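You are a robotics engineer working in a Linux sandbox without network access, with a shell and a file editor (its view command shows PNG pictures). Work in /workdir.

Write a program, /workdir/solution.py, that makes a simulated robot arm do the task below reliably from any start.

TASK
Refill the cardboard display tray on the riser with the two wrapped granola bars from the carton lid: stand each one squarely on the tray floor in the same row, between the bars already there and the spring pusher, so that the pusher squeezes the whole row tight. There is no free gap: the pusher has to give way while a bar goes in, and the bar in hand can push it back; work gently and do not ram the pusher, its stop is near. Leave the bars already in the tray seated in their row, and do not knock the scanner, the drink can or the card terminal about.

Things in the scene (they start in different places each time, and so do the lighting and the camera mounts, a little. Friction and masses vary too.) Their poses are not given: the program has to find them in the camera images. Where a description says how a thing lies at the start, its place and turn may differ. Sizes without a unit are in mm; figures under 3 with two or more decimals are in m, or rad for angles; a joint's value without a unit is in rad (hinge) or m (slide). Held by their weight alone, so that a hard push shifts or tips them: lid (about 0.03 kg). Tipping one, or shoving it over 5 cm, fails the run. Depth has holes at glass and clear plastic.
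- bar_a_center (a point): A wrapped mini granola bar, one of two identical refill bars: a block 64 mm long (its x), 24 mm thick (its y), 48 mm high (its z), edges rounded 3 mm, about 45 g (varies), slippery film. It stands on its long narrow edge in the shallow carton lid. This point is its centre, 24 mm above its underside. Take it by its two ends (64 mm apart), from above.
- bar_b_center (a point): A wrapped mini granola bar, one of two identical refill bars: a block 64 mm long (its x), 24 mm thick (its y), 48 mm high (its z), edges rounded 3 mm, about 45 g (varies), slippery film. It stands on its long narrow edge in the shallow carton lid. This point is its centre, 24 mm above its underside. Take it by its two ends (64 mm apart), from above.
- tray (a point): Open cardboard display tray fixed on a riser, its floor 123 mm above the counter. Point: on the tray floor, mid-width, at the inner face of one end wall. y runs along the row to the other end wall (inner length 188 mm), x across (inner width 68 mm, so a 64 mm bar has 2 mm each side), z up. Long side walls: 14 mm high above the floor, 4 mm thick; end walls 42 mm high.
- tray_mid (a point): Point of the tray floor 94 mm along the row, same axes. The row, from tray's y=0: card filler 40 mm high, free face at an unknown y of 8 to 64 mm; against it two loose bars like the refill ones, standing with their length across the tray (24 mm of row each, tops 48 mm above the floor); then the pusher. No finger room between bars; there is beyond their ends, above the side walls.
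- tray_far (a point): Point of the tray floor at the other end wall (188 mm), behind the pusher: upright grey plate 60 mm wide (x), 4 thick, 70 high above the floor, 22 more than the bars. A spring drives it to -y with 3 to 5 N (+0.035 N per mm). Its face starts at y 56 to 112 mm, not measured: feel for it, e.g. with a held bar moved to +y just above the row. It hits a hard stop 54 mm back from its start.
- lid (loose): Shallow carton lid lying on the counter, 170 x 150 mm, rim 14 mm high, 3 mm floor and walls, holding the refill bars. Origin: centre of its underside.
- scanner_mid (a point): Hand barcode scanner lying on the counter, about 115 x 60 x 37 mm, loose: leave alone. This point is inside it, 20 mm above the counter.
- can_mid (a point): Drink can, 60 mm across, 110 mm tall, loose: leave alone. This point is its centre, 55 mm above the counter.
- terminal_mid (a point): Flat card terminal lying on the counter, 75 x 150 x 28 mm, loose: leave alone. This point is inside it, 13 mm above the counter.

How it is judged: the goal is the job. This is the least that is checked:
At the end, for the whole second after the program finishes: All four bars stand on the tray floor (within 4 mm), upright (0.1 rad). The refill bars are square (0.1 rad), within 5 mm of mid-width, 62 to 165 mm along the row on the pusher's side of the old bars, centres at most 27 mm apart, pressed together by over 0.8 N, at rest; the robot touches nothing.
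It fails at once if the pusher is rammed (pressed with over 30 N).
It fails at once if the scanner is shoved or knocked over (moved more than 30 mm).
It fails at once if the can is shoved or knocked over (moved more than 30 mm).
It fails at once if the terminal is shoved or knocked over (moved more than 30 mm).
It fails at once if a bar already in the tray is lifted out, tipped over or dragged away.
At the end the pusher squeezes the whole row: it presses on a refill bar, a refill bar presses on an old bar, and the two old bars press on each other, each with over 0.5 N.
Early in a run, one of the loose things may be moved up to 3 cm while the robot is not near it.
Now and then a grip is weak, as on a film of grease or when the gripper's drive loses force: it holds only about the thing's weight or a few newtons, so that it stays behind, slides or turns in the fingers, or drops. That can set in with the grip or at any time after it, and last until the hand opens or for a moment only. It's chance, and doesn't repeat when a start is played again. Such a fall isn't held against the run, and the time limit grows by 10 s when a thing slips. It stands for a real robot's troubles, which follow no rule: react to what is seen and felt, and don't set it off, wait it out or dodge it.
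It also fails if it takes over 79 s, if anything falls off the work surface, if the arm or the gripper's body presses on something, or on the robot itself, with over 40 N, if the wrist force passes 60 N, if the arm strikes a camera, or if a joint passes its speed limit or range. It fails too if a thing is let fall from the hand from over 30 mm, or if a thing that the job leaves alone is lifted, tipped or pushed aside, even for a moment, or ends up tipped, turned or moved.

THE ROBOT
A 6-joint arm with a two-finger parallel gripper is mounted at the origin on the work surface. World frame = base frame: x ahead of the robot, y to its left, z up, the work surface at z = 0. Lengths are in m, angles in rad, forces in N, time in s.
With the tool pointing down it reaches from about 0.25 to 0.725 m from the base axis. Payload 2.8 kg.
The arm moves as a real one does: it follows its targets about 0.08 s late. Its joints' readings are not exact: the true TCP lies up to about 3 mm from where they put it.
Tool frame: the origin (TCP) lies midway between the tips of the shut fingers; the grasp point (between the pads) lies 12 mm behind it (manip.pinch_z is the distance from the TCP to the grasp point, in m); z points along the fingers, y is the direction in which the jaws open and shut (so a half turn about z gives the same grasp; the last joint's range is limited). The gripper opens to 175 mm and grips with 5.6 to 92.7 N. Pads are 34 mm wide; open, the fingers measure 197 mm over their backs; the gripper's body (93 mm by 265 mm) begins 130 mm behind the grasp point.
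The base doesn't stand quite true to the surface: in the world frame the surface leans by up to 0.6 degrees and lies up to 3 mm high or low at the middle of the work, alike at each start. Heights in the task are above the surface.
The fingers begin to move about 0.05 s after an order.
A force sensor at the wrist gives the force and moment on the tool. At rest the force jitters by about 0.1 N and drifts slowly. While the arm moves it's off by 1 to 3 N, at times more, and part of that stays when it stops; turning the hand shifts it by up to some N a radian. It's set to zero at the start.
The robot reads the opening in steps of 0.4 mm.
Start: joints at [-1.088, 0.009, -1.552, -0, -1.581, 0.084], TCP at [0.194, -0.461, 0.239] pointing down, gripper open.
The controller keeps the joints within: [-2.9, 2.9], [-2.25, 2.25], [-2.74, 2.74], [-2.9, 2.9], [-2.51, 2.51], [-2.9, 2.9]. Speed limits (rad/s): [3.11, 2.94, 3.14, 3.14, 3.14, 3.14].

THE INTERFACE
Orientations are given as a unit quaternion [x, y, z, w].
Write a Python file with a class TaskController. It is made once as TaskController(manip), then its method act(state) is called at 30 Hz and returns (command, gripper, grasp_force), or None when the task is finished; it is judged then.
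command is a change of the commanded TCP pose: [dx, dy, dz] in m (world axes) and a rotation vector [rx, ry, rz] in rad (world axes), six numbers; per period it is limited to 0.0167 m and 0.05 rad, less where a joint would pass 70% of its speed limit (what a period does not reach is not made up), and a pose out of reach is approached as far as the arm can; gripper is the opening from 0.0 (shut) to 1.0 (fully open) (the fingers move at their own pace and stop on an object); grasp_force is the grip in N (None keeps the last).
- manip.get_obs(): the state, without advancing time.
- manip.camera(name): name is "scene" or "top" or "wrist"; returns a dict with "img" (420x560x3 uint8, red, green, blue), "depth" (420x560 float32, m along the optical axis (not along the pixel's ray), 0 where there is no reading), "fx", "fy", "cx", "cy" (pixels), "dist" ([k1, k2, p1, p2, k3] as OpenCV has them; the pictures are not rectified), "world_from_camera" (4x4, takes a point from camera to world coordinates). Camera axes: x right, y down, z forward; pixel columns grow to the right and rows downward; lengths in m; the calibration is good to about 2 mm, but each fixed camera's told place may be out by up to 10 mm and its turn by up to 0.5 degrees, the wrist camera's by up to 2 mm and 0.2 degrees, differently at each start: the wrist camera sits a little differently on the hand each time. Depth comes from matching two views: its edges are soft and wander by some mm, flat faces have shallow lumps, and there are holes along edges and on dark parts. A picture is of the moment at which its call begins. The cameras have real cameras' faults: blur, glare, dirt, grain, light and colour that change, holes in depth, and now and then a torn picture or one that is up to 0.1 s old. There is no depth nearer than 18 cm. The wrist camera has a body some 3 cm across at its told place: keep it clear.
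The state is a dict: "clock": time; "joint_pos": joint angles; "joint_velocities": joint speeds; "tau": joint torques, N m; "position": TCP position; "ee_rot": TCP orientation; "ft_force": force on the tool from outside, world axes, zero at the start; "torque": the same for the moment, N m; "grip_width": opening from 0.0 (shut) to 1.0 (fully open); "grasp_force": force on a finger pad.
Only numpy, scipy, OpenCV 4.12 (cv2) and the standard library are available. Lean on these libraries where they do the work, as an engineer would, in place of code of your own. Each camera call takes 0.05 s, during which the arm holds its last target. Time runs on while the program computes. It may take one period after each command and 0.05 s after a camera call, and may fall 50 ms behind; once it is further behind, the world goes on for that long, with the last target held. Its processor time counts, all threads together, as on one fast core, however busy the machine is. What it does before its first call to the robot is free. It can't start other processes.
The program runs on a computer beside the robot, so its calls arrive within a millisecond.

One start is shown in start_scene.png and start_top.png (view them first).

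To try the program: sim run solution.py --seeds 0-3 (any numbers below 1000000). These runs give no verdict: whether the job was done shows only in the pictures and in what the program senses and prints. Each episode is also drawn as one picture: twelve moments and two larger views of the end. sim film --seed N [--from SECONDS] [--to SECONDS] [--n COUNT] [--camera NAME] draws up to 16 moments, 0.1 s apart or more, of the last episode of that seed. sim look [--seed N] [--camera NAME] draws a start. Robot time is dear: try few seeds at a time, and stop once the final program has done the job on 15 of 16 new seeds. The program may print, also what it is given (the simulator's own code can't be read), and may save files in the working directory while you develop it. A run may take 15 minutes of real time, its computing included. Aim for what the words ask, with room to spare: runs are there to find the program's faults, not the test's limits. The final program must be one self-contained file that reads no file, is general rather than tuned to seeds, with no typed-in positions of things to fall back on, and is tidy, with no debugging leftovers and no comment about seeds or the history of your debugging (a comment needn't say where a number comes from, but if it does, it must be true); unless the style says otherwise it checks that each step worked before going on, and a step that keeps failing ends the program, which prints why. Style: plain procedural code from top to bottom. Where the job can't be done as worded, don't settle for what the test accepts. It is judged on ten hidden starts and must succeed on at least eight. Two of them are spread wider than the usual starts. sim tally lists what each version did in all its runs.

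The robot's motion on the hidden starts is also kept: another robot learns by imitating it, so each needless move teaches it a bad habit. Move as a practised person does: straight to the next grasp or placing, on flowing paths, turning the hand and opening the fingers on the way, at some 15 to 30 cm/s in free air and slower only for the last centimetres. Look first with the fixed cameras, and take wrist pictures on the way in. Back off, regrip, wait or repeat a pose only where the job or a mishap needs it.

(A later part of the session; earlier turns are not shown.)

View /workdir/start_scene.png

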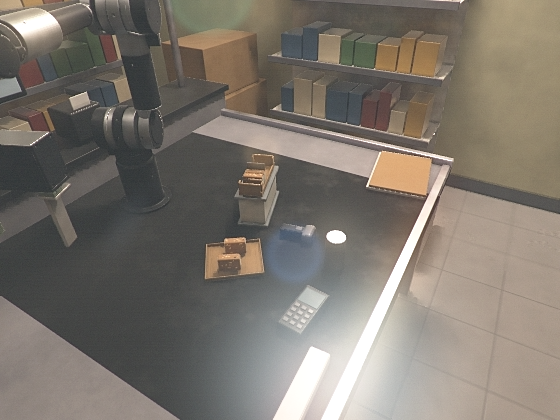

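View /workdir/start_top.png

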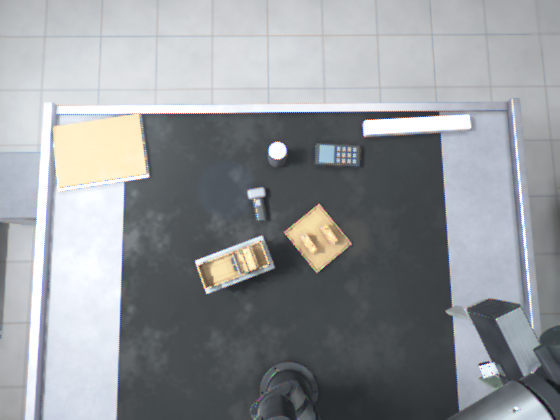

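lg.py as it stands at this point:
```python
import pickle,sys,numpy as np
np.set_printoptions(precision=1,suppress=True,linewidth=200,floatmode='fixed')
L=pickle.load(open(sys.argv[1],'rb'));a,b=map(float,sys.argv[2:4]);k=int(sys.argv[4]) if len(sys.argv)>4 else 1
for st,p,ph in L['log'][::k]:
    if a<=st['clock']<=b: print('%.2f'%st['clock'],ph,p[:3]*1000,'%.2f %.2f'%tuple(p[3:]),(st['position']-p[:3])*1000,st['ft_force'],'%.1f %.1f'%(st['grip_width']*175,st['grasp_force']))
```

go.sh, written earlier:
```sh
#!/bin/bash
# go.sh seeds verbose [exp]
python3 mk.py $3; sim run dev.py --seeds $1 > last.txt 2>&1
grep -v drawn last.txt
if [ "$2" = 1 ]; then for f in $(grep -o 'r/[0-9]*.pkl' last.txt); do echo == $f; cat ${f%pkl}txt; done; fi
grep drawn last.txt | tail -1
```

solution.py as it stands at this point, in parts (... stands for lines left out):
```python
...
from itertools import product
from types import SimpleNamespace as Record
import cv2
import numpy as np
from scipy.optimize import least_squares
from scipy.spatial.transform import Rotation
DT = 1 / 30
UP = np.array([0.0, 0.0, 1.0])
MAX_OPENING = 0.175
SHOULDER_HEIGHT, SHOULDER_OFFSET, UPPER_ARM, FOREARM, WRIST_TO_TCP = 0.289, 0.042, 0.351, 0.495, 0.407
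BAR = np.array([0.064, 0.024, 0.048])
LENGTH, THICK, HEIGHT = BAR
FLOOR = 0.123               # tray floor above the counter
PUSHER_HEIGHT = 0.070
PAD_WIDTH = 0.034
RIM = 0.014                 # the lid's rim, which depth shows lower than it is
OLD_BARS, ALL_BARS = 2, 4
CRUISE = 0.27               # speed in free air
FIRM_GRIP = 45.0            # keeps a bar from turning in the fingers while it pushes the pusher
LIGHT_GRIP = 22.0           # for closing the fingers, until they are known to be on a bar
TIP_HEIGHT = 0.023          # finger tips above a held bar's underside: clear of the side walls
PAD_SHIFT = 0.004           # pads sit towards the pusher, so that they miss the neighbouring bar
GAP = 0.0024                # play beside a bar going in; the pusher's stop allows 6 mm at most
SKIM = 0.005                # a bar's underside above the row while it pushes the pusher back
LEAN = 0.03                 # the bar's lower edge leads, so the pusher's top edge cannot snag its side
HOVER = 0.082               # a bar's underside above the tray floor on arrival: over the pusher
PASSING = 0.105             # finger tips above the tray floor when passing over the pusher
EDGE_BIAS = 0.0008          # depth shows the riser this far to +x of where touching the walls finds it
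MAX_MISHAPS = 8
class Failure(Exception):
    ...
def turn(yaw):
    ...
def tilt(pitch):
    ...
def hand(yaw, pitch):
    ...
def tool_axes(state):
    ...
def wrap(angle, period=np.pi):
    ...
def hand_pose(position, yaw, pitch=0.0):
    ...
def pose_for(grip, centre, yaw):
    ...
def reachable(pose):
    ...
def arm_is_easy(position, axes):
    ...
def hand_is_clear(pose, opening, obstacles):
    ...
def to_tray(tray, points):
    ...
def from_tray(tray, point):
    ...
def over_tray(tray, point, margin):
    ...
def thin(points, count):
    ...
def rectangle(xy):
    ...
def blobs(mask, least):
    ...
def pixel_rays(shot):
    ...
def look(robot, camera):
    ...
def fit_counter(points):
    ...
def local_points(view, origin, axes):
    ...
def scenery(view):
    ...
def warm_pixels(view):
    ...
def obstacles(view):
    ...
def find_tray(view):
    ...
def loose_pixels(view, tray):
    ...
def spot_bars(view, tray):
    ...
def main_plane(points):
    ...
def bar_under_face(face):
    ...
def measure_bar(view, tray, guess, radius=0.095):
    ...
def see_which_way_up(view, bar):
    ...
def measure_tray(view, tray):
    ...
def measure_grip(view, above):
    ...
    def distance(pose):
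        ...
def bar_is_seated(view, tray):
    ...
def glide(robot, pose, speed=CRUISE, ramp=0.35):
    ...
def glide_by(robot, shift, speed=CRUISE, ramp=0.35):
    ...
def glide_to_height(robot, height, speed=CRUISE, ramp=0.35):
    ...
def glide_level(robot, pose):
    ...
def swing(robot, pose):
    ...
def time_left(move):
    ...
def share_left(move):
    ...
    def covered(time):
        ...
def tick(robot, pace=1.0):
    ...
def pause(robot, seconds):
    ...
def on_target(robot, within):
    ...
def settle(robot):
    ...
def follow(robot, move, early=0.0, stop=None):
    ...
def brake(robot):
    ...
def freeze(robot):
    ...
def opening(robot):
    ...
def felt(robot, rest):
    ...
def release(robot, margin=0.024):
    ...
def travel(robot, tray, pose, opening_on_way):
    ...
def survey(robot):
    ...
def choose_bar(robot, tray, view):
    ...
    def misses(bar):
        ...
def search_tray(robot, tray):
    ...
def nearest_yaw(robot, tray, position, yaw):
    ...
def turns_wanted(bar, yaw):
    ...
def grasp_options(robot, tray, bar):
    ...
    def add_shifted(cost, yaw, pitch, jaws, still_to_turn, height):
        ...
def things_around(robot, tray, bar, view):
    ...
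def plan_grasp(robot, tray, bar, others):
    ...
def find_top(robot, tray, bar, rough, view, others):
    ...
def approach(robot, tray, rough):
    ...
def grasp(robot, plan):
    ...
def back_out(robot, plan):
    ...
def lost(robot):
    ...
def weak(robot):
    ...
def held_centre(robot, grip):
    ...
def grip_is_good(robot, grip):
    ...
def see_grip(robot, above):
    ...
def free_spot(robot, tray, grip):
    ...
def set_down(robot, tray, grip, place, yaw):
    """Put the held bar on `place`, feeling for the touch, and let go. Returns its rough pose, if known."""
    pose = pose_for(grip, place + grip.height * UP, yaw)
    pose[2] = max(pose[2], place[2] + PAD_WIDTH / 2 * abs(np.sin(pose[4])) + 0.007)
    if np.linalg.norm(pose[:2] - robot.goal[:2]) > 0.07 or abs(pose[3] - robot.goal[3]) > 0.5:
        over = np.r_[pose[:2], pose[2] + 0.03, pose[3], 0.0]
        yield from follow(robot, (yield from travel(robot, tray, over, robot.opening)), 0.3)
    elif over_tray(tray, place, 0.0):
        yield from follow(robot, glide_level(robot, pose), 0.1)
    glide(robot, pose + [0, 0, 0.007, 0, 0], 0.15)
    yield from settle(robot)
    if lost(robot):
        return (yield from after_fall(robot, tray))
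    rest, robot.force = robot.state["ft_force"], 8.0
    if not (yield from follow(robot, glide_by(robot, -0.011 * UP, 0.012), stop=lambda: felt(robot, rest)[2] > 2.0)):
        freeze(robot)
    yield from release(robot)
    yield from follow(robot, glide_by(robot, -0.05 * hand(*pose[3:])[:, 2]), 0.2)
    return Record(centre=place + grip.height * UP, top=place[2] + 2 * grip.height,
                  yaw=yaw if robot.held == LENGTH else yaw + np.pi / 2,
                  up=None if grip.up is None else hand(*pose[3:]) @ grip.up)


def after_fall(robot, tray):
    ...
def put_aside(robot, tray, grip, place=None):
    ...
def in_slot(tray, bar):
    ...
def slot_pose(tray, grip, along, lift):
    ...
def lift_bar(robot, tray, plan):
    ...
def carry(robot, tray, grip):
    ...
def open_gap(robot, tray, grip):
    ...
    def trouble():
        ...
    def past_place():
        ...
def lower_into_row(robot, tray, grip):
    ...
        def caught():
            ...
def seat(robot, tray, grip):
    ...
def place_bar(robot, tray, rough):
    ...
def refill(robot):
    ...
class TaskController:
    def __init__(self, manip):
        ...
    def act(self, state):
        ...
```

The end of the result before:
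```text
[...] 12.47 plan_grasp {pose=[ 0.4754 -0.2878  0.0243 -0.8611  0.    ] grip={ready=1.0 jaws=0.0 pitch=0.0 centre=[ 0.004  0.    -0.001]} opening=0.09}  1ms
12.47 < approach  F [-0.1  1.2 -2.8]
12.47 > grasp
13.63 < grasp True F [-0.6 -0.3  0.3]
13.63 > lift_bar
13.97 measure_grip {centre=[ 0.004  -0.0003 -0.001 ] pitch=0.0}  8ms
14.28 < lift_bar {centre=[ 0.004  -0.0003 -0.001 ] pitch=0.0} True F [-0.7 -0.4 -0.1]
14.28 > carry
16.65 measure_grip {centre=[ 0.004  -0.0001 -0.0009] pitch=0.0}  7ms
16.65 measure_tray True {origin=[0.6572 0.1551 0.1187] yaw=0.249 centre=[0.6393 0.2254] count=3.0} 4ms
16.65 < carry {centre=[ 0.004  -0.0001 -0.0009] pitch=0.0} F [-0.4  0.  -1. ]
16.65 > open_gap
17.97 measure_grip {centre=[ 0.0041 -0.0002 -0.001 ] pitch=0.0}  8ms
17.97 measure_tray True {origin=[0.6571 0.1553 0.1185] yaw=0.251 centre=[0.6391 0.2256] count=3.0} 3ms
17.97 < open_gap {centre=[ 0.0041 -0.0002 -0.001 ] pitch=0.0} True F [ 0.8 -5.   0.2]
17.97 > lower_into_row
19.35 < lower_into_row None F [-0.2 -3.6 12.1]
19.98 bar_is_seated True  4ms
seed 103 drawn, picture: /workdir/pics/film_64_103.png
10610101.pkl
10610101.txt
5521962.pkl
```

```bash
cd /workdir && python3 lg.py r/10610101.pkl 18.7 19.7 1; grep -h "measure_tray True" r/*.txt | grep -o 'origin=\[[^]]*\]' | awk '{gsub(/[\[\]]|origin=/,""); print $1,$2,$3}' | sort -u | awk 'NR%12==0' | head -40; grep -h "< lower_into_row" $(ls -t r/*.txt | head -30)
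```

```text
18.72 lower_into_row [634.4 242.9 163.4] 0.25 -0.03 [-0.2 -0.1  5.6] [ 0.8 -4.6  1.3] 63.9 45.0
18.75 lower_into_row [634.4 242.9 161.3] 0.25 -0.03 [-0.1 -0.0  6.0] [ 1.0 -4.8  1.0] 63.9 45.0
18.78 lower_into_row [634.4 242.9 159.1] 0.25 -0.03 [0.0 0.1 6.3] [ 1.2 -4.9  1.0] 63.9 45.0
18.82 lower_into_row [634.4 242.9 157.0] 0.25 -0.03 [0.1 0.1 6.5] [ 1.2 -5.3  0.8] 63.9 45.0
18.85 lower_into_row [634.4 242.9 155.0] 0.25 -0.03 [0.2 0.1 6.6] [ 0.7 -5.3  1.1] 63.9 45.0
18.88 lower_into_row [634.4 242.9 153.2] 0.25 -0.03 [0.2 0.1 6.3] [ 0.6 -4.9  1.1] 63.9 45.0
18.92 lower_into_row [634.4 242.9 151.8] 0.25 -0.03 [0.2 0.1 5.6] [ 1.3 -4.8  0.7] 63.9 45.0
18.95 lower_into_row [634.4 242.9 150.6] 0.25 -0.03 [0.2 0.1 4.7] [ 0.9 -5.1  0.5] 63.9 45.0
18.98 lower_into_row [634.5 242.9 149.6] 0.25 -0.03 [0.1 0.1 3.9] [ 1.5 -4.2 -0.0] 63.9 45.0
19.02 lower_into_row [634.5 242.8 148.6] 0.25 -0.03 [-0.0  0.1  3.3] [ 0.8 -4.6 -0.2] 63.9 45.0
19.05 lower_into_row [634.5 242.8 147.6] 0.25 -0.03 [-0.1  0.1  2.8] [ 0.4 -5.1  0.1] 63.9 45.0
19.08 lower_into_row [634.5 242.7 146.6] 0.25 -0.03 [-0.2  0.2  2.6] [ 0.8 -4.8  0.3] 63.9 45.0
19.12 lower_into_row [634.5 242.6 145.6] 0.25 -0.03 [-0.1  0.2  2.5] [ 1.4 -4.8  0.2] 63.9 45.0
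19.15 lower_into_row [634.5 242.6 144.7] 0.25 -0.03 [-0.1  0.3  2.4] [ 1.7 -5.1  0.7] 63.9 45.0
19.18 lower_into_row [634.5 242.5 143.8] 0.25 -0.03 [-0.1  0.4  2.2] [ 1.7 -4.5  0.9] 63.9 45.0
19.22 lower_into_row [634.6 242.5 143.1] 0.25 -0.03 [-0.1  0.4  1.8] [ 1.0 -4.8  0.6] 63.9 45.0
19.25 lower_into_row [634.6 242.4 142.7] 0.25 -0.03 [-0.1  0.5  1.2] [ 1.3 -4.5  1.1] 63.9 45.0
19.28 lower_into_row [634.6 242.4 142.5] 0.25 -0.03 [-0.2  0.5  0.5] [ 1.3 -4.6  0.8] 63.9 45.0
19.32 lower_into_row [634.6 242.4 142.4] 0.25 -0.03 [-0.2  0.4 -0.3] [ 1.2 -4.0  0.8] 63.9 45.0
19.35 lower_into_row [634.4 242.9 141.9] 0.25 -0.03 [0.0 0.0 0.0] [-0.2 -3.6 12.1] 63.9 45.0
19.38 lower_into_row [634.4 242.9 141.9] 0.25 -0.03 [-0.0 -0.0 -0.0] [-0.9 -4.3 12.6] 63.9 22.0
19.42 lower_into_row [634.4 242.9 141.9] 0.25 -0.03 [ 0.0  0.1 -0.2] [-1.0  0.5  1.0] 65.0 0.0
19.45 lower_into_row [634.4 242.9 141.9] 0.25 -0.03 [ 0.1  0.5 -0.5] [-0.3  0.2  1.2] 69.3 0.0
19.48 lower_into_row [634.4 242.9 142.0] 0.25 -0.03 [ 0.1  0.6 -0.8] [-0.6 -0.3 -0.5] 75.8 0.0
19.52 lower_into_row [634.4 242.9 142.5] 0.25 -0.03 [ 0.1  0.6 -1.4] [-0.5 -0.2  0.3] 82.0 0.0
19.55 lower_into_row [634.4 242.9 143.8] 0.25 -0.03 [ 0.1  0.6 -2.8] [-0.5 -0.1  0.1] 84.9 0.0
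19.58 lower_into_row [634.4 242.9 146.2] 0.25 -0.03 [ 0.0  0.6 -5.2] [-0.5 -0.4  0.3] 86.7 0.0
19.62 lower_into_row [634.4 242.9 149.9] 0.25 -0.03 [ 0.0  0.6 -8.9] [-0.4 -0.2 -0.8] 87.4 0.0
19.65 lower_into_row [634.4 242.9 154.8] 0.25 -0.03 [ -0.2   0.6 -13.3] [-0.2  0.2 -1.8] 87.8 0.0
19.68 lower_into_row [634.4 242.9 160.8] 0.25 -0.03 [ -0.7   0.3 -17.7] [-0.4  0.2 -2.2] 87.8 0.0
0.432 0.0841 0.1202
0.4584 0.023 0.1192
0.4931 0.2012 0.118
0.5261 0.1817 0.1184
0.5386 0.239 0.1179
0.5443 0.1288 0.1167
0.5554 0.1702 0.1197
0.559 0.1906 0.1188
0.5632 0.1843 0.1182
0.5728 0.2187 0.1188
0.5871 0.2592 0.1181
0.6342 0.0934 0.1187
0.6378 0.1156 0.1187
9.18 < lower_into_row None F [ 0.4 -3.3  9.3]
19.35 < lower_into_row None F [-0.2 -3.6 12.1]
15.87 < lower_into_row None F [-1.  -3.8  0.7]
62.63 < lower_into_row None F [-0.3 -4.8  1. ]
19.37 < lower_into_row None F [-1.1 -3.8  0.2]
55.15 < lower_into_row None F [-0.8 -4.9  0. ]
13.60 < lower_into_row None F [ 1.  -3.8  0. ]
23.30 < lower_into_row None F [ 0.9 -4.5  0.2]
38.55 < lower_into_row None F [-1.  -3.8  0.4]
48.52 < lower_into_row None F [-1.1 -4.5  0.4]
20.60 < lower_into_row None F [-0.1 -3.8  0.9]
65.02 < lower_into_row None F [-0.8 -4.7  1.1]
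59.68 < lower_into_row None F [-1.  -3.7  0.4]
69.68 < lower_into_row None F [-1.1 -4.8  0.5]
28.37 < lower_into_row None F [-1.  -3.9  0.4]
38.03 < lower_into_row None F [-2.  -4.4  0.2]
21.25 < lower_into_row None F [-0.1 -2.8  1.3]
49.15 < lower_into_row None F [-0.3 -4.6  0.9]
11.18 < lower_into_row None F [-0.6 -4.6  0.2]
25.02 < lower_into_row None F [-1.2 -5.6  0.7]
10.92 < lower_into_row None F [ 0.2 -4.2 -1.2]
23.55 < lower_into_row None F [-0.4 -3.   1.1]
10.35 < lower_into_row None F [-0.7 -3.8  0.9]
23.05 < lower_into_row None F [-0.6 -4.3  0.5]
9.05 < lower_into_row None F [1.9 7.3 2.6]
24.25 < lower_into_row None F [-1.3 -5.2  0.3]
8.88 < lower_into_row None F [-1.9  4.6  2. ]
17.95 < lower_into_row None F [-0.5 -5.   1.1]
9.25 < lower_into_row None F [ 0.7 -3.6  0.2]
19.65 < lower_into_row None F [ 0.5 -4.7  0.6]
8.85 < lower_into_row None F [-1.  -3.5 -0.4]
18.22 < lower_into_row None F [-1.1 -4.6  0. ]
8.35 < lower_into_row None F [-0.5 -3.6  0.7]
17.25 < lower_into_row None F [1.1 1.8 1.4]
9.22 < lower_into_row None F [-0.7 -3.4  0.1]
18.82 < lower_into_row None F [-1.4 -4.6  0.3]
9.38 < lower_into_row None F [-2.1 -3.7 -0.4]
20.52 < lower_into_row None F [-1.  -5.   0.7]
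8.52 < lower_into_row None F [-3.3 14.1  4.9]
14.83 < lower_into_row None F [0.3 0.8 1.4]
20.18 < lower_into_row None F [ 0.9 -3.3  0.4]
31.42 < lower_into_row None F [ 1.8 -4.3 -1.1]
39.75 < lower_into_row None F [ 1.7 -4.6  0.2]
20.38 < lower_into_row None F [-1.8 -3.2  0. ]
51.27 < lower_into_row None F [-1.6 -4.4  0.1]
57.55 < lower_into_row None F [ 1.  -5.3  1.5]
16.68 < lower_into_row None F [ 0.3 -3.4  0.5]
29.52 < lower_into_row None F [-0.1 -4.4  0.3]
```

```bash
cd /workdir && sim run solution.py --seeds 104-107
```

```text
seed 104: ran (19.63 s)
  peaks (forces smoothed over 0.04 s; joint_speed as a share of its limit): {'wrist_N': 5.39, 'joint_speed': 0.28}
  printed:
    Both bars are seated in the row.
seed 105: ran (23.85 s)
  peaks (forces smoothed over 0.04 s; joint_speed as a share of its limit): {'wrist_N': 5.47, 'joint_speed': 0.35}
  printed:
    14.2 s: the grip gave way on lifting
    Both bars are seated in the row.
seed 106: ran (25.15 s)
  peaks (forces smoothed over 0.04 s; joint_speed as a share of its limit): {'wrist_N': 16.6, 'joint_speed': 0.28}
  printed:
    5.7 s: the grip gave way on lifting
    Both bars are seated in the row.
seed 107: ran (25.13 s)
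  peaks (forces smoothed over 0.04 s; joint_speed as a share of its limit): {'wrist_N': 5.74, 'joint_speed': 0.48}
  printed:
    19.1 s: the bar is not seen seated
    Both bars are seated in the row.
seed 104 drawn, picture: /workdir/pics/film_68_104.png
seed 105 drawn, picture: /workdir/pics/film_68_105.png
seed 106 drawn, picture: /workdir/pics/film_68_106.png
seed 107 drawn, picture: /workdir/pics/film_68_107.png
4 run
```

View /workdir/pics/film_68_107.png

```bash
cd /workdir && sim film --seed 107 --from 17 --to 23 --n 16 --camera wrist; sim film --seed 106 --from 3.6 --to 7 --n 16 --camera wrist
```

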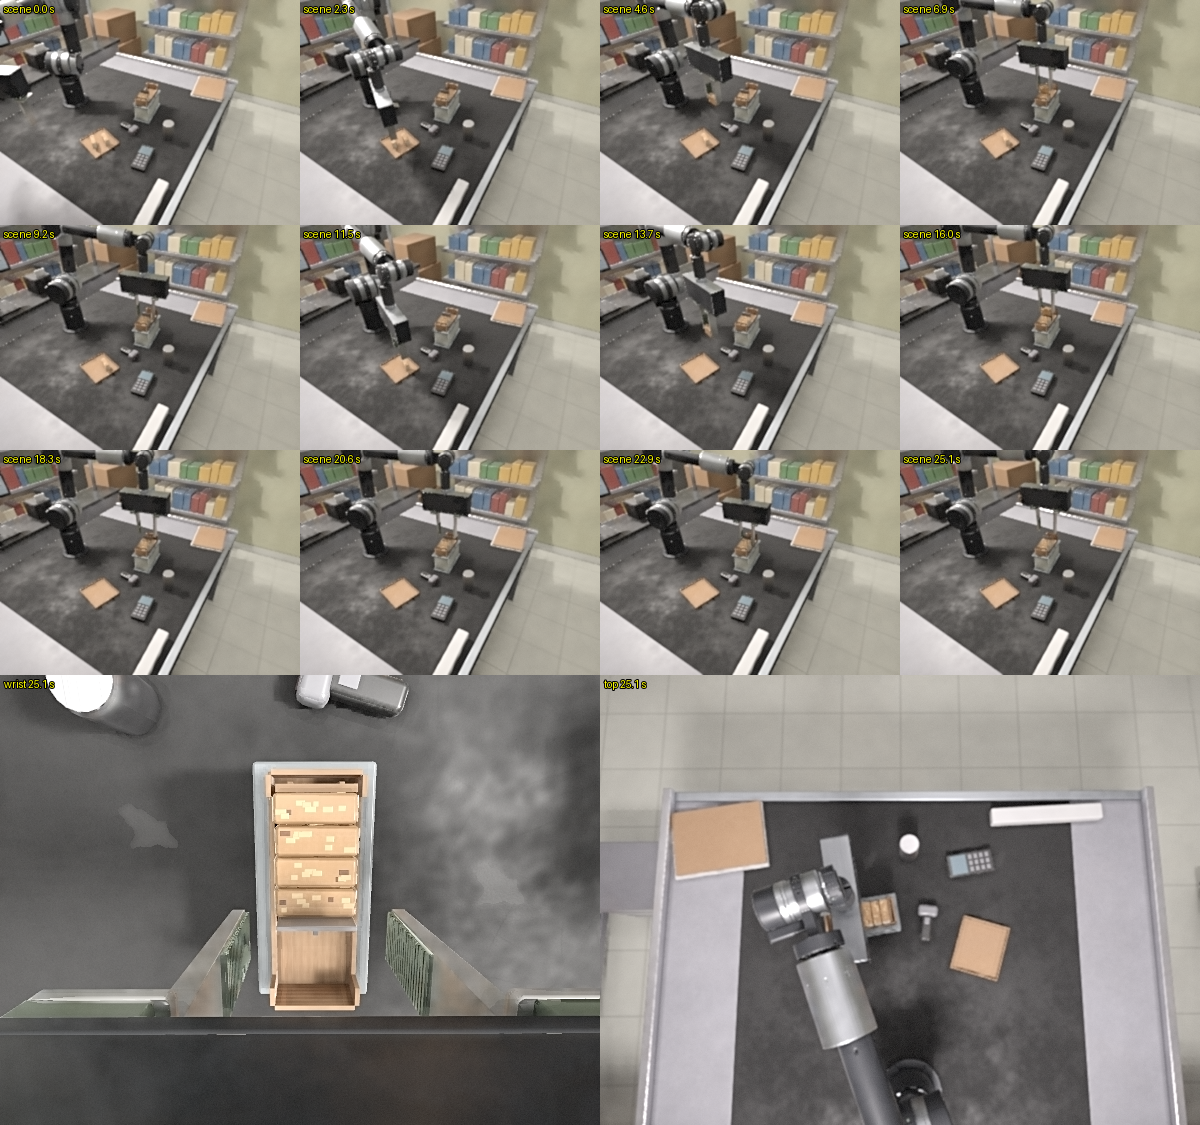

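```text
picture: /workdir/pics/part_2_107.png
picture: /workdir/pics/part_3_106.png
```

View /workdir/pics/part_2_107.png

View /workdir/pics/part_3_106.png

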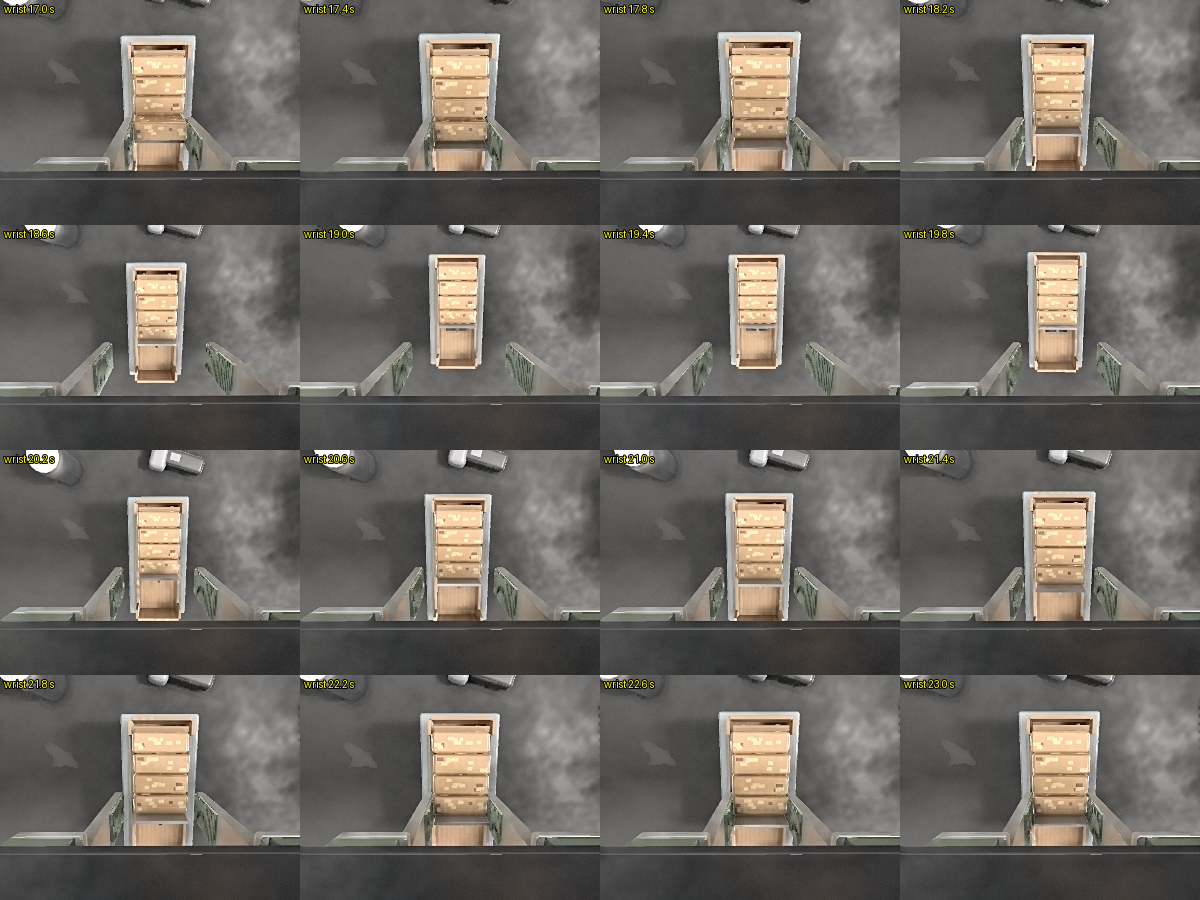

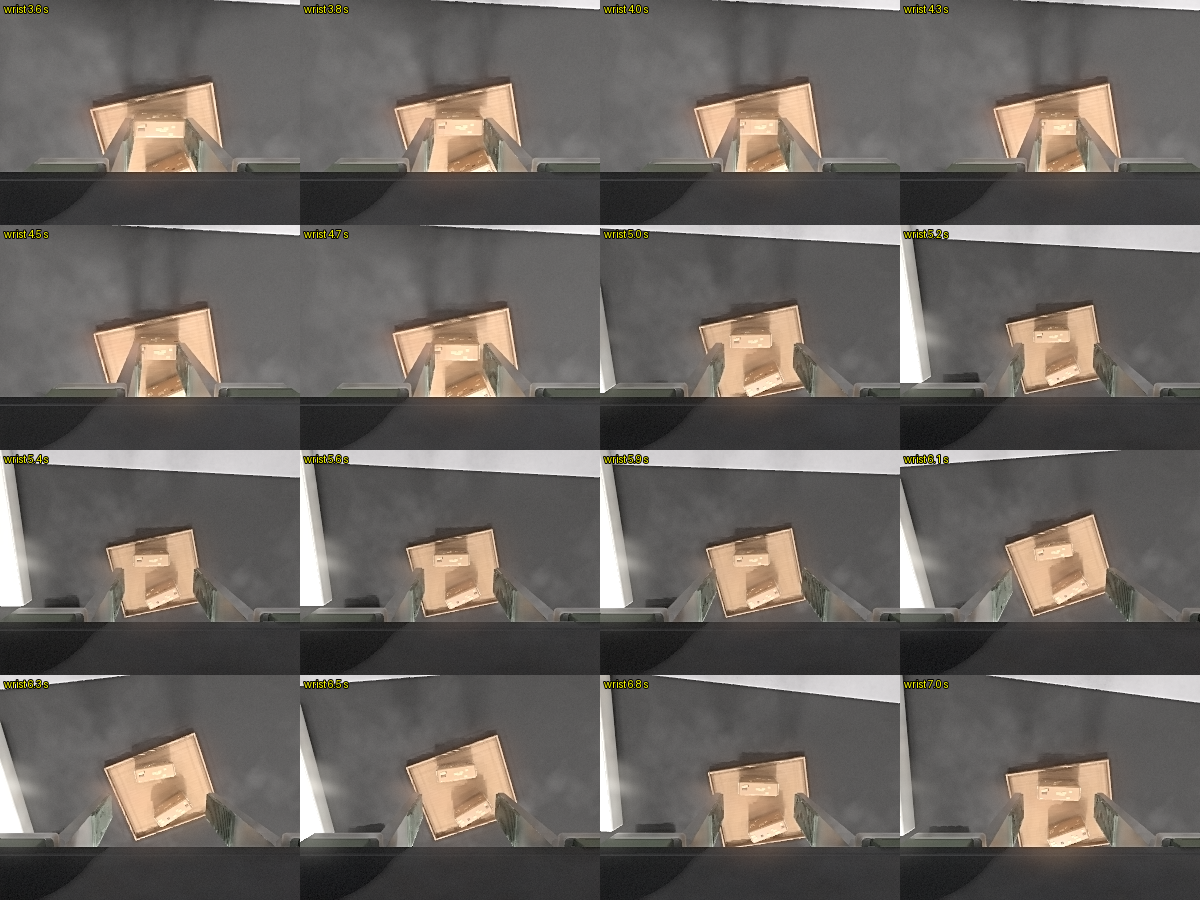

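```bash
cd /workdir && python3 - <<'E'
s=open('solution.py').read()
old="""    glide(robot, pose + [0, 0, 0.007, 0, 0], 0.15)
"""
new="""    glide(robot, np.r_[pose[:2], np.clip(robot.goal[2], pose[2], pose[2] + 0.007), pose[3:]], 0.15)
"""
assert old in s
s=s.replace(old,new)
old="""    if not (yield from follow(robot, glide_by(robot, -0.011 * UP, 0.012), stop=lambda: felt(robot, rest)[2] > 2.0)):
"""
new="""    touch_down = glide_to_height(robot, pose[2] - 0.004, 0.012)
    if not (yield from follow(robot, touch_down, stop=lambda: felt(robot, rest)[2] > 2.0)):
"""
assert old in s
s=s.replace(old,new)
open('solution.py','w').write(s)
E
./go.sh 107 1 | tail -22; cat e_drop.py
```

```text
9.37 spot_bars ['{centre=[ 0.4549 -0.215   0.028 ] top=0.052 yaw=2.6474 standing=1.0}']  11ms
9.37 > approach
11.23 measure_bar {centre=[ 0.4596 -0.2029  0.0235] top=0.0475 bottom=-0.0005 yaw=2.659}  12ms
11.32 plan_grasp {pose=[ 0.4615 -0.1993  0.0225 -0.4826  0.    ] grip={ready=1.0 jaws=0.0 pitch=0.0 centre=[ 0.004  0.    -0.001]} opening=0.09}  2ms
11.32 < approach  F [-0.7  0.  -3.6]
11.32 > grasp
12.52 < grasp True F [-0.1 -0.1 -0.4]
12.52 > lift_bar
12.82 measure_grip {centre=[ 0.0036 -0.0007 -0.001 ] pitch=0.0}  7ms
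13.20 < lift_bar {centre=[ 0.0036 -0.0007 -0.001 ] pitch=0.0} True F [-0.2  1.4  0.3]
13.20 > carry
14.83 measure_grip {centre=[ 0.0036 -0.0008 -0.0011] pitch=0.0}  3ms
14.83 measure_tray True {origin=[0.5278 0.0644 0.1177] yaw=0.1604 centre=[0.5157 0.1393] count=3.0} 3ms
14.83 < carry {centre=[ 0.0036 -0.0008 -0.0011] pitch=0.0} F [ 0.6  0.3 -0.9]
14.83 > open_gap
16.15 measure_grip {centre=[ 0.0037 -0.0007 -0.001 ] pitch=0.0}  4ms
16.15 measure_tray True {origin=[0.528  0.0643 0.1177] yaw=0.164 centre=[0.5156 0.1391] count=3.0} 3ms
16.15 < open_gap {centre=[ 0.0037 -0.0007 -0.001 ] pitch=0.0} True F [ 0.6 -5.  -1.3]
16.15 > lower_into_row
17.60 < lower_into_row None F [ 1.3 -4.6  0.3]
18.23 bar_is_seated True  0ms
seed 107 drawn, picture: /workdir/pics/film_69_107.png
_S=dict(t0=None,done=False)
def _hook(robot,r):
    # fault: jaws go slack for a moment in a phase chosen from the layout
    if _S['done']: return r
    if 'k' not in _S: _S['k']=FAULTS[int(np.random.default_rng().integers(len(FAULTS)))];print('FAULT',_S['k'])
    ph,delay,dur,mode=_S['k']
    if _S['t0'] is None and _L.get('phase')==ph: _S['t0']=_now()+delay
    if _S['t0'] is not None and _now()>_S['t0']:
        if _now()>_S['t0']+dur or robot.opening>.07: _S['done']=True;return r
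        return (r[0],.0655/.175,r[2]) if mode=='slack' else (r[0],r[1],5.6)
    return r
```

```bash
cd /workdir && sim film --seed 107 --from 17 --to 18.5 --n 16 --camera wrist && python3 - <<'E'
import cv2,glob,os,numpy as np
a=cv2.imread('pics/part_2_107.png'); f=max(glob.glob('pics/part_*_107.png'),key=os.path.getmtime); b=cv2.imread(f)
def fr(im,i): return cv2.resize(im[i//4*225:i//4*225+180,i%4*300+105:i%4*300+215],None,fx=3,fy=3,interpolation=cv2.INTER_CUBIC)
cv2.imwrite('cmp.png',np.vstack([np.hstack([fr(a,i) for i in (0,1,2,3)]),np.hstack([fr(b,i) for i in (0,4,8,12)])]))
E
```

View /workdir/cmp.png

```text
picture: /workdir/pics/part_4_107.png
```

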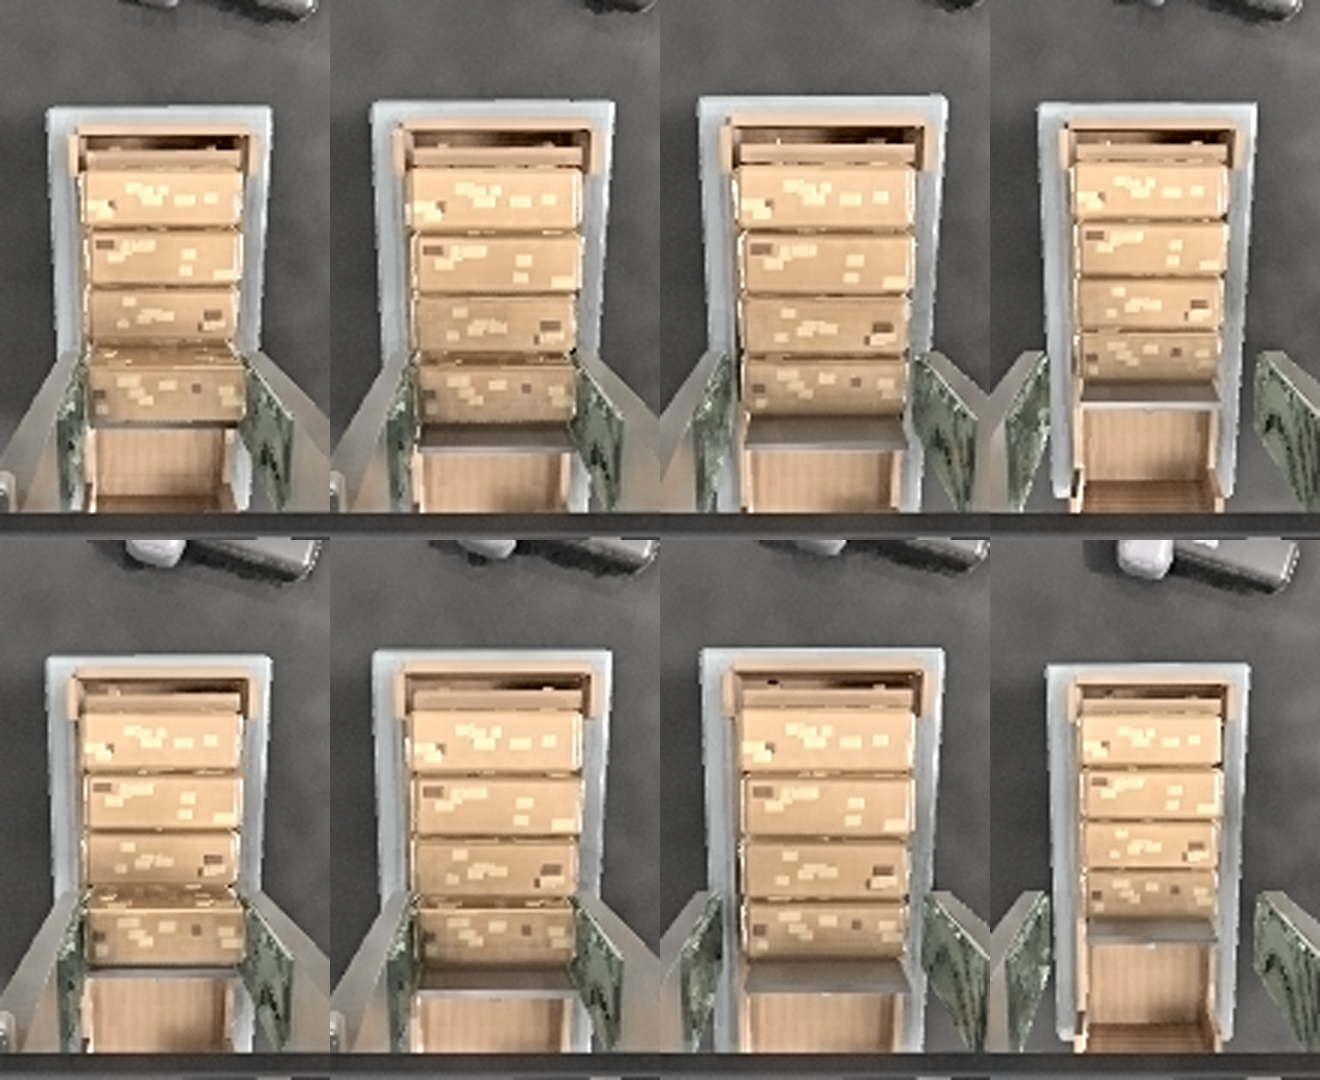

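```bash
cd /workdir && cat mk.py; ls *.py; python3 -c "
import pickle,glob,os
f=max(glob.glob('r/*.pkl'),key=os.path.getmtime);L=pickle.load(open(f,'rb'));print(f,L.keys());print([(k,len(v)) for k,v in L.items() if hasattr(v,'__len__')])
"; ls r/*.pkl | wc -l
```

```text
# builds dev.py = solution + instrumentation (+ optional experiment file)
import sys
src=open('solution.py').read()
dev='''
import pickle as _pk, time as _tm, os as _os
np.set_printoptions(precision=4,suppress=True,linewidth=200)
_L=dict(log=[],pics=[],ev=[]);_R=[None]
_N='r/%d'%int.from_bytes(_os.urandom(3));_T=open(_N+'.txt','w');print(_N+'.pkl')
def _now(): return _R[0].state['clock']
def _f(r):
    if isinstance(r,Record): return '{'+' '.join('%s=%s'%(k,np.round(np.asarray(v,float),4) if not isinstance(v,Record) else _f(v)) for k,v in vars(r).items() if v is not None and k not in('axes','standoff','bar','middle','measured','height'))+'}'
    if isinstance(r,list): return str([_f(x) for x in r])
    if isinstance(r,tuple): return ' '.join(_f(x) for x in r)
    return str(r)
def _P(*a):
    s='%.2f '%_now()+' '.join(str(x) for x in a);_L['ev'].append(s);_T.write(s+'\\n');_T.flush()
def _w(n):
    f=globals()[n]
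    def g(*a,**k):
        t=_tm.process_time();r=f(*a,**k)
        extra=_f(a[1]) if n=='measure_tray' else ''
        _P(n,_f(r),extra,'%dms'%((_tm.process_time()-t)*1e3));return r
    globals()[n]=g
for _n in['find_tray','spot_bars','measure_bar','measure_tray','measure_grip','bar_is_seated','plan_grasp','see_which_way_up']:_w(_n)
def _g(n):
    f=globals()[n]
    def g(*a,**k):
        _P('>',n);_L['phase']=n;r=yield from f(*a,**k);_P('<',n,_f(r) if n not in('approach',) else '','F',_R[0].state['ft_force'].round(1));return r
    globals()[n]=g
for _n in['approach','grasp','carry','open_gap','lower_into_row','set_down','free_spot','after_fall','search_tray','lift_bar']:_g(_n)
class _M:
    def __init__(s,m): s.m=m
    def get_obs(s): return s.m.get_obs()
    def camera(s,n):
        st=s.m.get_obs();c=s.m.camera(n);_L['pics'].append((n,c,st));return c
_TC=TaskController
_hook=lambda robot,r:r
class TaskController(_TC):
    def __init__(s,m):
        super().__init__(_M(m));_R[0]=s.robot
    def act(s,st):
        try: r=super().act(st)
        except Exception:
            import traceback;print(traceback.format_exc()[-700:]);r=None
        if _L['ev'] and st['clock']-float(_L['ev'][-1].split()[0])>8: r=None;print('watchdog')
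        if r is not None: r=_hook(s.robot,r)
        _L['log'].append((st,s.robot.pose.copy(),_L.get('phase')))
        if r is None or (st['clock']>77 and not _L.get('saved')):
            _L['saved']=1
            _pk.dump(_L,open(_N+'.pkl','wb'))
        return r
'''
open('dev.py','w').write(src+dev+''.join(open(f).read() for f in sys.argv[1:]))
cap.py
cap2.py
core.py
dev.py
e1.py
e_drop.py
e_probe.py
k.py
lg.py
mk.py
old.py
p1.py
s2.py
solution.py
t1.py
t10.py
t2.py
t3.py
t4.py
t5.py
t6.py
t7.py
t8.py
t9.py
v.py
v2.py
v3.py
v4.py
v5.py
r/856685.pkl dict_keys(['log', 'pics', 'ev', 'phase', 'saved'])
[('log', 536), ('pics', 13), ('ev', 45), ('phase', 14)]
50
```

```bash
cd /workdir && cat > t11.py <<'E'
import pickle,glob,os,re,numpy as np,solution as S
from solution import *
class M:
    def __init__(s,c,st): s.c,s.st=c,st
    def get_obs(s): return s.st
    def camera(s,n): return s.c
out=[]
for f in sorted(glob.glob('r/*.pkl'),key=os.path.getmtime):
    L=pickle.load(open(f,'rb'));tray=None
    for e in L['ev']:
        m=re.match(r'(\S+) measure_tray True \{origin=\[(.*?)\] yaw=(\S+) .*count=(\S+)\}',e)
        if m: tray=Record(origin=np.array(m[2].split(),float),yaw=float(m[3]),count=int(float(m[4])))
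        m=re.match(r'(\S+) bar_is_seated (\S+)',e)
        if m and tray:
            t=float(m[1]);p=[p for p in L['pics'] if p[0]=='wrist' and p[2]['clock']>=t-0.006]
            if not p: continue
            p=p[0];v=look(Record(manip=M(p[1],p[2]),rays={}),'wrist')
            x,y,z=cv2.split(local_points(v,tray.origin,turn(tray.yaw)))
            strip=(np.abs(x)<0.022)&(z<0.1)
            old=z[strip&(np.abs(y-THICK)<0.016)];sel=strip&(np.abs(y-(tray.count+.5)*THICK)<0.006);new=z[sel]
            prof=[np.median(z[strip&(np.abs(y-(tray.count+.5)*THICK-d)<0.001)])-np.median(old) for d in np.arange(-.008,.0081,.002)]
            print(f[2:-4].ljust(9),m[1],m[2][0],tray.count,len(old),len(new),'frac %.2f'%np.mean(np.abs(new-np.median(old))<.0025),'med %.1f'%((np.median(new)-np.median(old))*1e3),np.round(np.array(prof)*1e3,1))
E
python3 t11.py 2>/dev/null
```

```text
221278144 14.78 T 2 2546 927 frac 0.99 med 0.9 [0.9 1.  0.6 1.  1.  0.9 1.  0.7 0.6]
221278144 46.32 F 3 2954 973 frac 0.64 med 2.2 [2.2 2.1 2.2 2.4 2.1 2.3 2.3 2.2 2.3]
221278144 47.20 F 3 1996 698 frac 0.65 med 2.2 [2.3 2.4 2.1 2.  2.3 2.3 2.  2.2 2.1]
221278144 51.47 T 3 2717 907 frac 1.00 med 0.2 [ 0.2  0.4  0.2  0.2  0.2  0.   0.1 -0.  -0.1]
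221275728 15.90 T 2 2632 909 frac 1.00 med 0.7 [0.5 0.9 0.7 0.8 0.8 0.5 0.7 0.4 0.1]
221275728 53.47 T 3 2704 893 frac 1.00 med 0.6 [ 0.6  0.4  0.7  0.8  0.6  0.7  0.5  0.5 -0.1]
221277440 21.47 T 2 2603 916 frac 0.99 med 0.8 [0.5 0.7 0.6 0.8 0.9 0.8 1.1 0.9 0.4]
221277440 59.85 T 3 2776 916 frac 1.00 med 0.0 [ 0.1  0.2 -0.1  0.1 -0.1  0.   0.1 -0.  -0.3]
6173771   21.03 T 2 2693 957 frac 0.97 med 1.2 [1.1 1.2 1.2 1.4 1.3 1.1 1.2 1.  0.6]
6173771   29.70 T 3 2838 963 frac 0.81 med 1.9 [1.8 1.8 1.9 1.9 1.8 1.9 1.8 1.8 1.5]
14923082  35.13 T 2 2633 917 frac 0.98 med 1.0 [0.9 1.1 0.8 1.1 1.1 0.8 1.1 0.7 0.7]
14923082  45.40 T 3 2675 903 frac 0.95 med 1.3 [1.2 1.5 1.7 1.3 1.5 1.3 1.1 1.3 0.9]
3869873   16.87 T 2 2585 909 frac 0.99 med 0.7 [ 0.8  0.9  0.8  0.9  0.6  0.6  0.3  0.4 -0. ]
3869873   37.02 T 3 2727 919 frac 0.99 med 1.0 [0.7 1.  1.3 1.1 1.1 0.8 0.9 0.9 0.5]
241905    17.17 F 2 2598 949 frac 0.00 med 5.5 [5.2 5.4 5.4 5.3 5.7 5.4 5.5 5.3 4.8]
241905    18.08 F 2 1838 684 frac 0.00 med 5.5 [5.4 5.4 5.3 5.6 5.4 5.6 5.6 5.4 5.2]
241905    22.48 T 2 2632 928 frac 1.00 med 0.6 [0.4 0.7 0.3 0.6 0.9 0.6 0.8 0.5 0.3]
241905    65.88 T 3 2718 933 frac 0.87 med 1.7 [1.8 1.9 1.7 1.8 1.6 1.6 1.9 1.6 1.2]
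15332544  16.87 T 2 2743 937 frac 0.99 med 0.7 [ 0.4  0.7  0.9  0.7  0.8  0.7  0.5  0.5 -0.1]
15332544  26.80 T 3 2702 928 frac 0.87 med 1.7 [1.7 1.8 1.7 1.7 1.9 1.6 1.7 1.4 1.4]
7146236   9.67 F 2 2021 296 frac 0.02 med -35.5 [ 11.6  -2.7 -11.8 -29.  -34.8 -35.6 -36.5 -40.8 -46.6]
7146236   17.32 T 2 2588 893 frac 0.99 med 1.0 [1.1 1.1 1.  1.1 0.9 1.1 0.7 1.  0.6]
7146236   30.15 T 3 2692 896 frac 1.00 med 0.0 [-0.2 -0.1 -0.1  0.   0.1  0.   0.2 -0.2 -0.4]
810018    9.17 F 2 1824 284 frac 0.03 med -35.1 [ 12.3   3.4 -13.2 -30.  -34.6 -35.6 -37.8 -43.5 -46.8]
810018    9.32 F 2 1832 294 frac 0.02 med -34.6 [ 10.9   0.2 -14.8 -30.7 -34.2 -34.9 -36.2 -41.8 -45.6]
810018    21.02 T 2 2616 928 frac 0.99 med 0.8 [0.7 0.9 0.6 0.9 0.8 0.8 1.1 0.7 0.7]
810018    51.87 F 3 2930 1003 frac 0.01 med 4.0 [3.8 3.9 3.9 3.8 4.  4.2 4.3 4.  3.9]
810018    52.78 F 3 1963 665 frac 0.01 med 4.1 [3.7 3.8 4.  4.  3.9 4.1 4.4 4.2 3.5]
810018    58.18 T 3 2657 891 frac 0.99 med 0.8 [0.7 0.7 0.6 0.8 0.7 0.8 0.8 1.  0.7]
14150325  9.15 F 2 2578 1156 frac 0.00 med 36.3 [36.3 36.5 36.5 36.4 36.2 36.2 36.2 36.1 36. ]
14150325  10.07 F 2 1831 839 frac 0.00 med 36.4 [36.4 36.6 36.5 36.4 36.4 36.4 36.2 36.2 35.7]
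14150325  15.47 F 2 2645 921 frac 0.00 med 5.2 [5.3 5.2 5.3 5.3 5.  5.3 5.1 4.9 4.7]
14150325  16.35 F 2 1893 710 frac 0.00 med 5.1 [5.  5.2 4.9 5.2 5.3 5.1 5.  4.9 4.7]
14150325  20.82 T 2 2620 906 frac 0.98 med 1.0 [1.2 1.3 0.9 1.1 1.  0.9 1.  0.8 0.8]
14150325  31.82 F 3 3288 73 frac 0.00 med -58.4 [-30.4 -37.3 -45.2 -45.3 -48.2 -69.8 -77.3 -86.6 -91.9]
14150325  32.67 F 3 2101 300 frac 0.00 med -82.0 [-34.8 -43.4 -48.7 -73.9 -81.7 -82.3 -82.9 -86.4 -93.7]
14150325  40.35 T 3 2818 949 frac 0.93 med 1.4 [1.1 1.3 1.4 1.3 1.6 1.5 1.2 1.3 0.8]
12763033  10.02 T 2 2607 921 frac 0.99 med 0.9 [0.5 0.8 0.9 0.8 1.  0.8 1.1 0.8 0.3]
12763033  21.12 T 3 2825 946 frac 0.96 med 1.3 [1.2 1.2 1.4 1.5 1.3 1.3 1.1 1.2 0.9]
13673464  9.85 T 2 2632 911 frac 1.00 med 0.3 [ 0.3  0.5  0.3  0.4  0.2  0.2  0.1  0.3 -0.3]
13673464  19.45 T 3 2788 926 frac 0.94 med 1.4 [1.2 1.4 1.3 1.5 1.4 1.4 1.3 1.2 0.8]
3557255   8.98 T 2 2622 901 frac 1.00 med 0.5 [ 0.4  0.6  0.5  0.5  0.5  0.5  0.3  0.3 -0.2]
3557255   17.88 T 3 2788 902 frac 0.83 med 1.8 [1.7 2.  2.  1.8 1.7 1.7 1.9 1.9 1.6]
1851969   9.48 T 2 2604 901 frac 0.99 med 0.8 [0.6 0.9 0.8 0.9 1.  0.6 0.9 0.5 0.8]
1851969   18.82 T 3 2858 955 frac 0.96 med 1.3 [1.2 1.2 1.4 1.2 1.2 1.4 1.2 1.5 1.1]
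9751049   9.85 T 2 2724 946 frac 1.00 med 0.2 [ 0.2  0.2  0.3  0.2  0.3  0.1  0.2  0.3 -0.1]
9751049   20.25 T 3 2913 961 frac 0.81 med 1.9 [1.6 1.9 1.6 1.8 2.  1.9 2.  1.9 1.5]
16744390  9.52 T 2 2643 904 frac 0.96 med 1.1 [1.2 0.9 1.3 1.3 1.2 1.1 0.9 1.2 0.5]
16744390  18.58 T 3 2740 908 frac 0.86 med 1.7 [1.7 1.8 2.  1.8 1.8 1.6 1.6 1.6 1.4]
5441102   9.68 T 2 2618 918 frac 0.84 med 1.8 [1.4 1.7 1.5 1.9 1.7 1.8 1.8 1.6 1.2]
5441102   24.88 T 3 2733 920 frac 0.93 med 1.4 [0.9 1.1 1.4 1.2 1.6 1.5 1.4 1.5 1.3]
2954286   10.98 T 2 2602 891 frac 0.98 med 1.0 [1.  0.9 1.  1.1 1.  1.1 0.7 1.1 0.7]
2954286   23.68 T 3 2754 880 frac 0.96 med 1.2 [1.4 1.1 1.4 1.  1.2 1.2 1.2 1.2 0.7]
15919308  11.55 T 2 2592 895 frac 0.84 med 1.8 [1.8 1.9 1.8 2.  1.7 1.9 1.6 1.7 1. ]
15919308  24.18 T 3 2710 888 frac 0.99 med 0.8 [0.8 0.8 0.9 1.  0.8 0.7 0.5 0.6 0.1]
5554079   11.82 T 2 2628 917 frac 0.99 med 0.8 [0.6 0.7 0.6 0.8 0.9 0.7 0.9 0.5 0.4]
5554079   25.62 T 3 2960 943 frac 0.97 med 1.0 [0.8 1.  0.7 1.  1.  1.1 1.3 1.2 0.9]
4301361   21.88 T 2 2602 912 frac 1.00 med 0.5 [0.4 0.4 0.4 0.4 0.6 0.4 0.7 0.4 0.4]
4301361   49.78 T 3 2696 912 frac 0.97 med 1.1 [0.8 1.1 1.1 1.1 1.1 1.1 1.1 1.1 0.5]
12035147  8.57 F 2 1834 249 frac 0.04 med -34.4 [  8.9   0.1 -18.5 -30.2 -34.5 -34.8 -37.5 -42.6 -46.6]
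12035147  8.72 F 2 1889 180 frac 0.04 med -34.0 [ 12.4   0.3 -14.9 -22.3 -34.3 -34.8 -37.  -43.2 -46.9]
12035147  29.00 T 2 2640 902 frac 0.99 med 0.4 [0.4 0.3 0.4 0.3 0.5 0.7 0.4 0.7 0.1]
12035147  38.63 T 3 2871 933 frac 0.96 med 1.2 [1.1 1.1 1.4 1.2 1.1 1.3 1.1 1.2 1.1]
15273551  6.85 F 2 1816 321 frac 0.02 med -34.1 [ 11.2  -0.1 -13.9 -30.6 -34.1 -34.6 -35.2 -37.7 -43.4]
15273551  7.00 F 2 1803 319 frac 0.03 med -34.6 [  7.3  -5.5 -19.7 -33.3 -34.7 -35.1 -35.6 -38.2 -43.9]
15273551  60.32 T 2 2652 918 frac 1.00 med 0.1 [ 0.1  0.4  0.2  0.2  0.1  0.   0.  -0.3 -0.9]
15273551  70.32 T 3 2862 938 frac 0.99 med 0.8 [0.9 1.  0.8 0.9 1.  0.7 0.9 0.5 0.4]
6236786   6.42 F 2 1802 276 frac 0.04 med -34.2 [ 16.9   1.8  -5.9 -26.2 -33.6 -34.7 -35.5 -39.9 -46.4]
6236786   6.57 F 2 1812 316 frac 0.02 med -34.4 [ 12.9   1.6 -16.4 -30.1 -34.3 -35.  -35.9 -41.1 -46.6]
6236786   21.23 T 2 2654 901 frac 1.00 med 0.4 [ 0.1  0.6  0.4  0.4  0.6  0.2  0.4  0.1 -0. ]
6236786   65.65 T 3 2770 912 frac 0.99 med 0.9 [0.7 1.  0.7 1.  1.  0.8 1.  0.8 0.1]
10322554  6.85 F 2 1816 321 frac 0.02 med -34.1 [ 11.2  -0.1 -13.9 -30.6 -34.1 -34.6 -35.2 -37.7 -43.4]
10322554  7.00 F 2 1803 319 frac 0.03 med -34.6 [  7.3  -5.5 -19.7 -33.3 -34.7 -35.1 -35.6 -38.2 -43.9]
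10322554  39.18 T 2 2697 927 frac 1.00 med 0.1 [-0.1  0.   0.2  0.2  0.1  0.2 -0.1 -0.  -0.7]
10322554  49.15 T 3 2886 932 frac 0.97 med 1.2 [1.3 1.3 1.3 1.4 1.  1.2 1.  1.1 0.9]
751895    14.23 T 2 2604 899 frac 1.00 med 0.2 [0.2 0.  0.2 0.3 0.3 0.4 0.2 0.4 0. ]
751895    23.93 T 3 2734 894 frac 0.99 med 1.0 [0.9 1.1 1.4 0.9 1.1 0.7 0.9 0.9 0.9]
1095037   10.52 F 2 1806 327 frac 0.03 med -34.4 [  7.   -7.8 -25.1 -32.5 -34.7 -35.2 -36.  -40.6 -47.1]
1095037   10.67 F 2 1807 325 frac 0.02 med -34.9 [  8.9 -11.4 -18.3 -31.6 -34.9 -35.  -36.8 -41.4 -46.5]
1095037   20.00 T 2 2641 911 frac 1.00 med 0.1 [-0.1  0.3  0.1  0.2 -0.  -0.1  0.  -0.2 -0.5]
1095037   55.78 T 3 2757 917 frac 0.95 med 1.3 [1.2 1.4 1.  1.2 1.5 1.2 1.5 1.2 1.1]
5521962   6.42 F 2 1802 276 frac 0.04 med -34.2 [ 16.9   1.8  -5.9 -26.2 -33.6 -34.7 -35.5 -39.9 -46.4]
5521962   6.57 F 2 1812 316 frac 0.02 med -34.4 [ 12.9   1.6 -16.4 -30.1 -34.3 -35.  -35.9 -41.1 -46.6]
5521962   16.50 T 2 2635 905 frac 1.00 med 0.2 [ 0.   0.2  0.4  0.3  0.4  0.1  0.2 -0.  -0.1]
5521962   63.27 T 3 2839 904 frac 0.98 med 1.1 [0.9 0.9 1.  1.2 1.  1.2 1.2 1.  0.7]
10610101  9.82 T 2 2657 906 frac 1.00 med 0.1 [ 0.1  0.   0.2 -0.1  0.1  0.3  0.   0.  -0.4]
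10610101  19.98 T 3 2737 908 frac 1.00 med 0.1 [-0.   0.3  0.2  0.2  0.3  0.   0.1 -0.1 -0.3]
856685    9.37 T 2 2630 915 frac 1.00 med 0.0 [-0.2  0.1 -0.2  0.1  0.2  0.1  0.1 -0.1 -0.3]
856685    18.23 T 3 2805 886 frac 0.99 med 0.7 [0.7 0.5 0.8 0.7 0.7 0.9 0.5 0.6 0.2]
```

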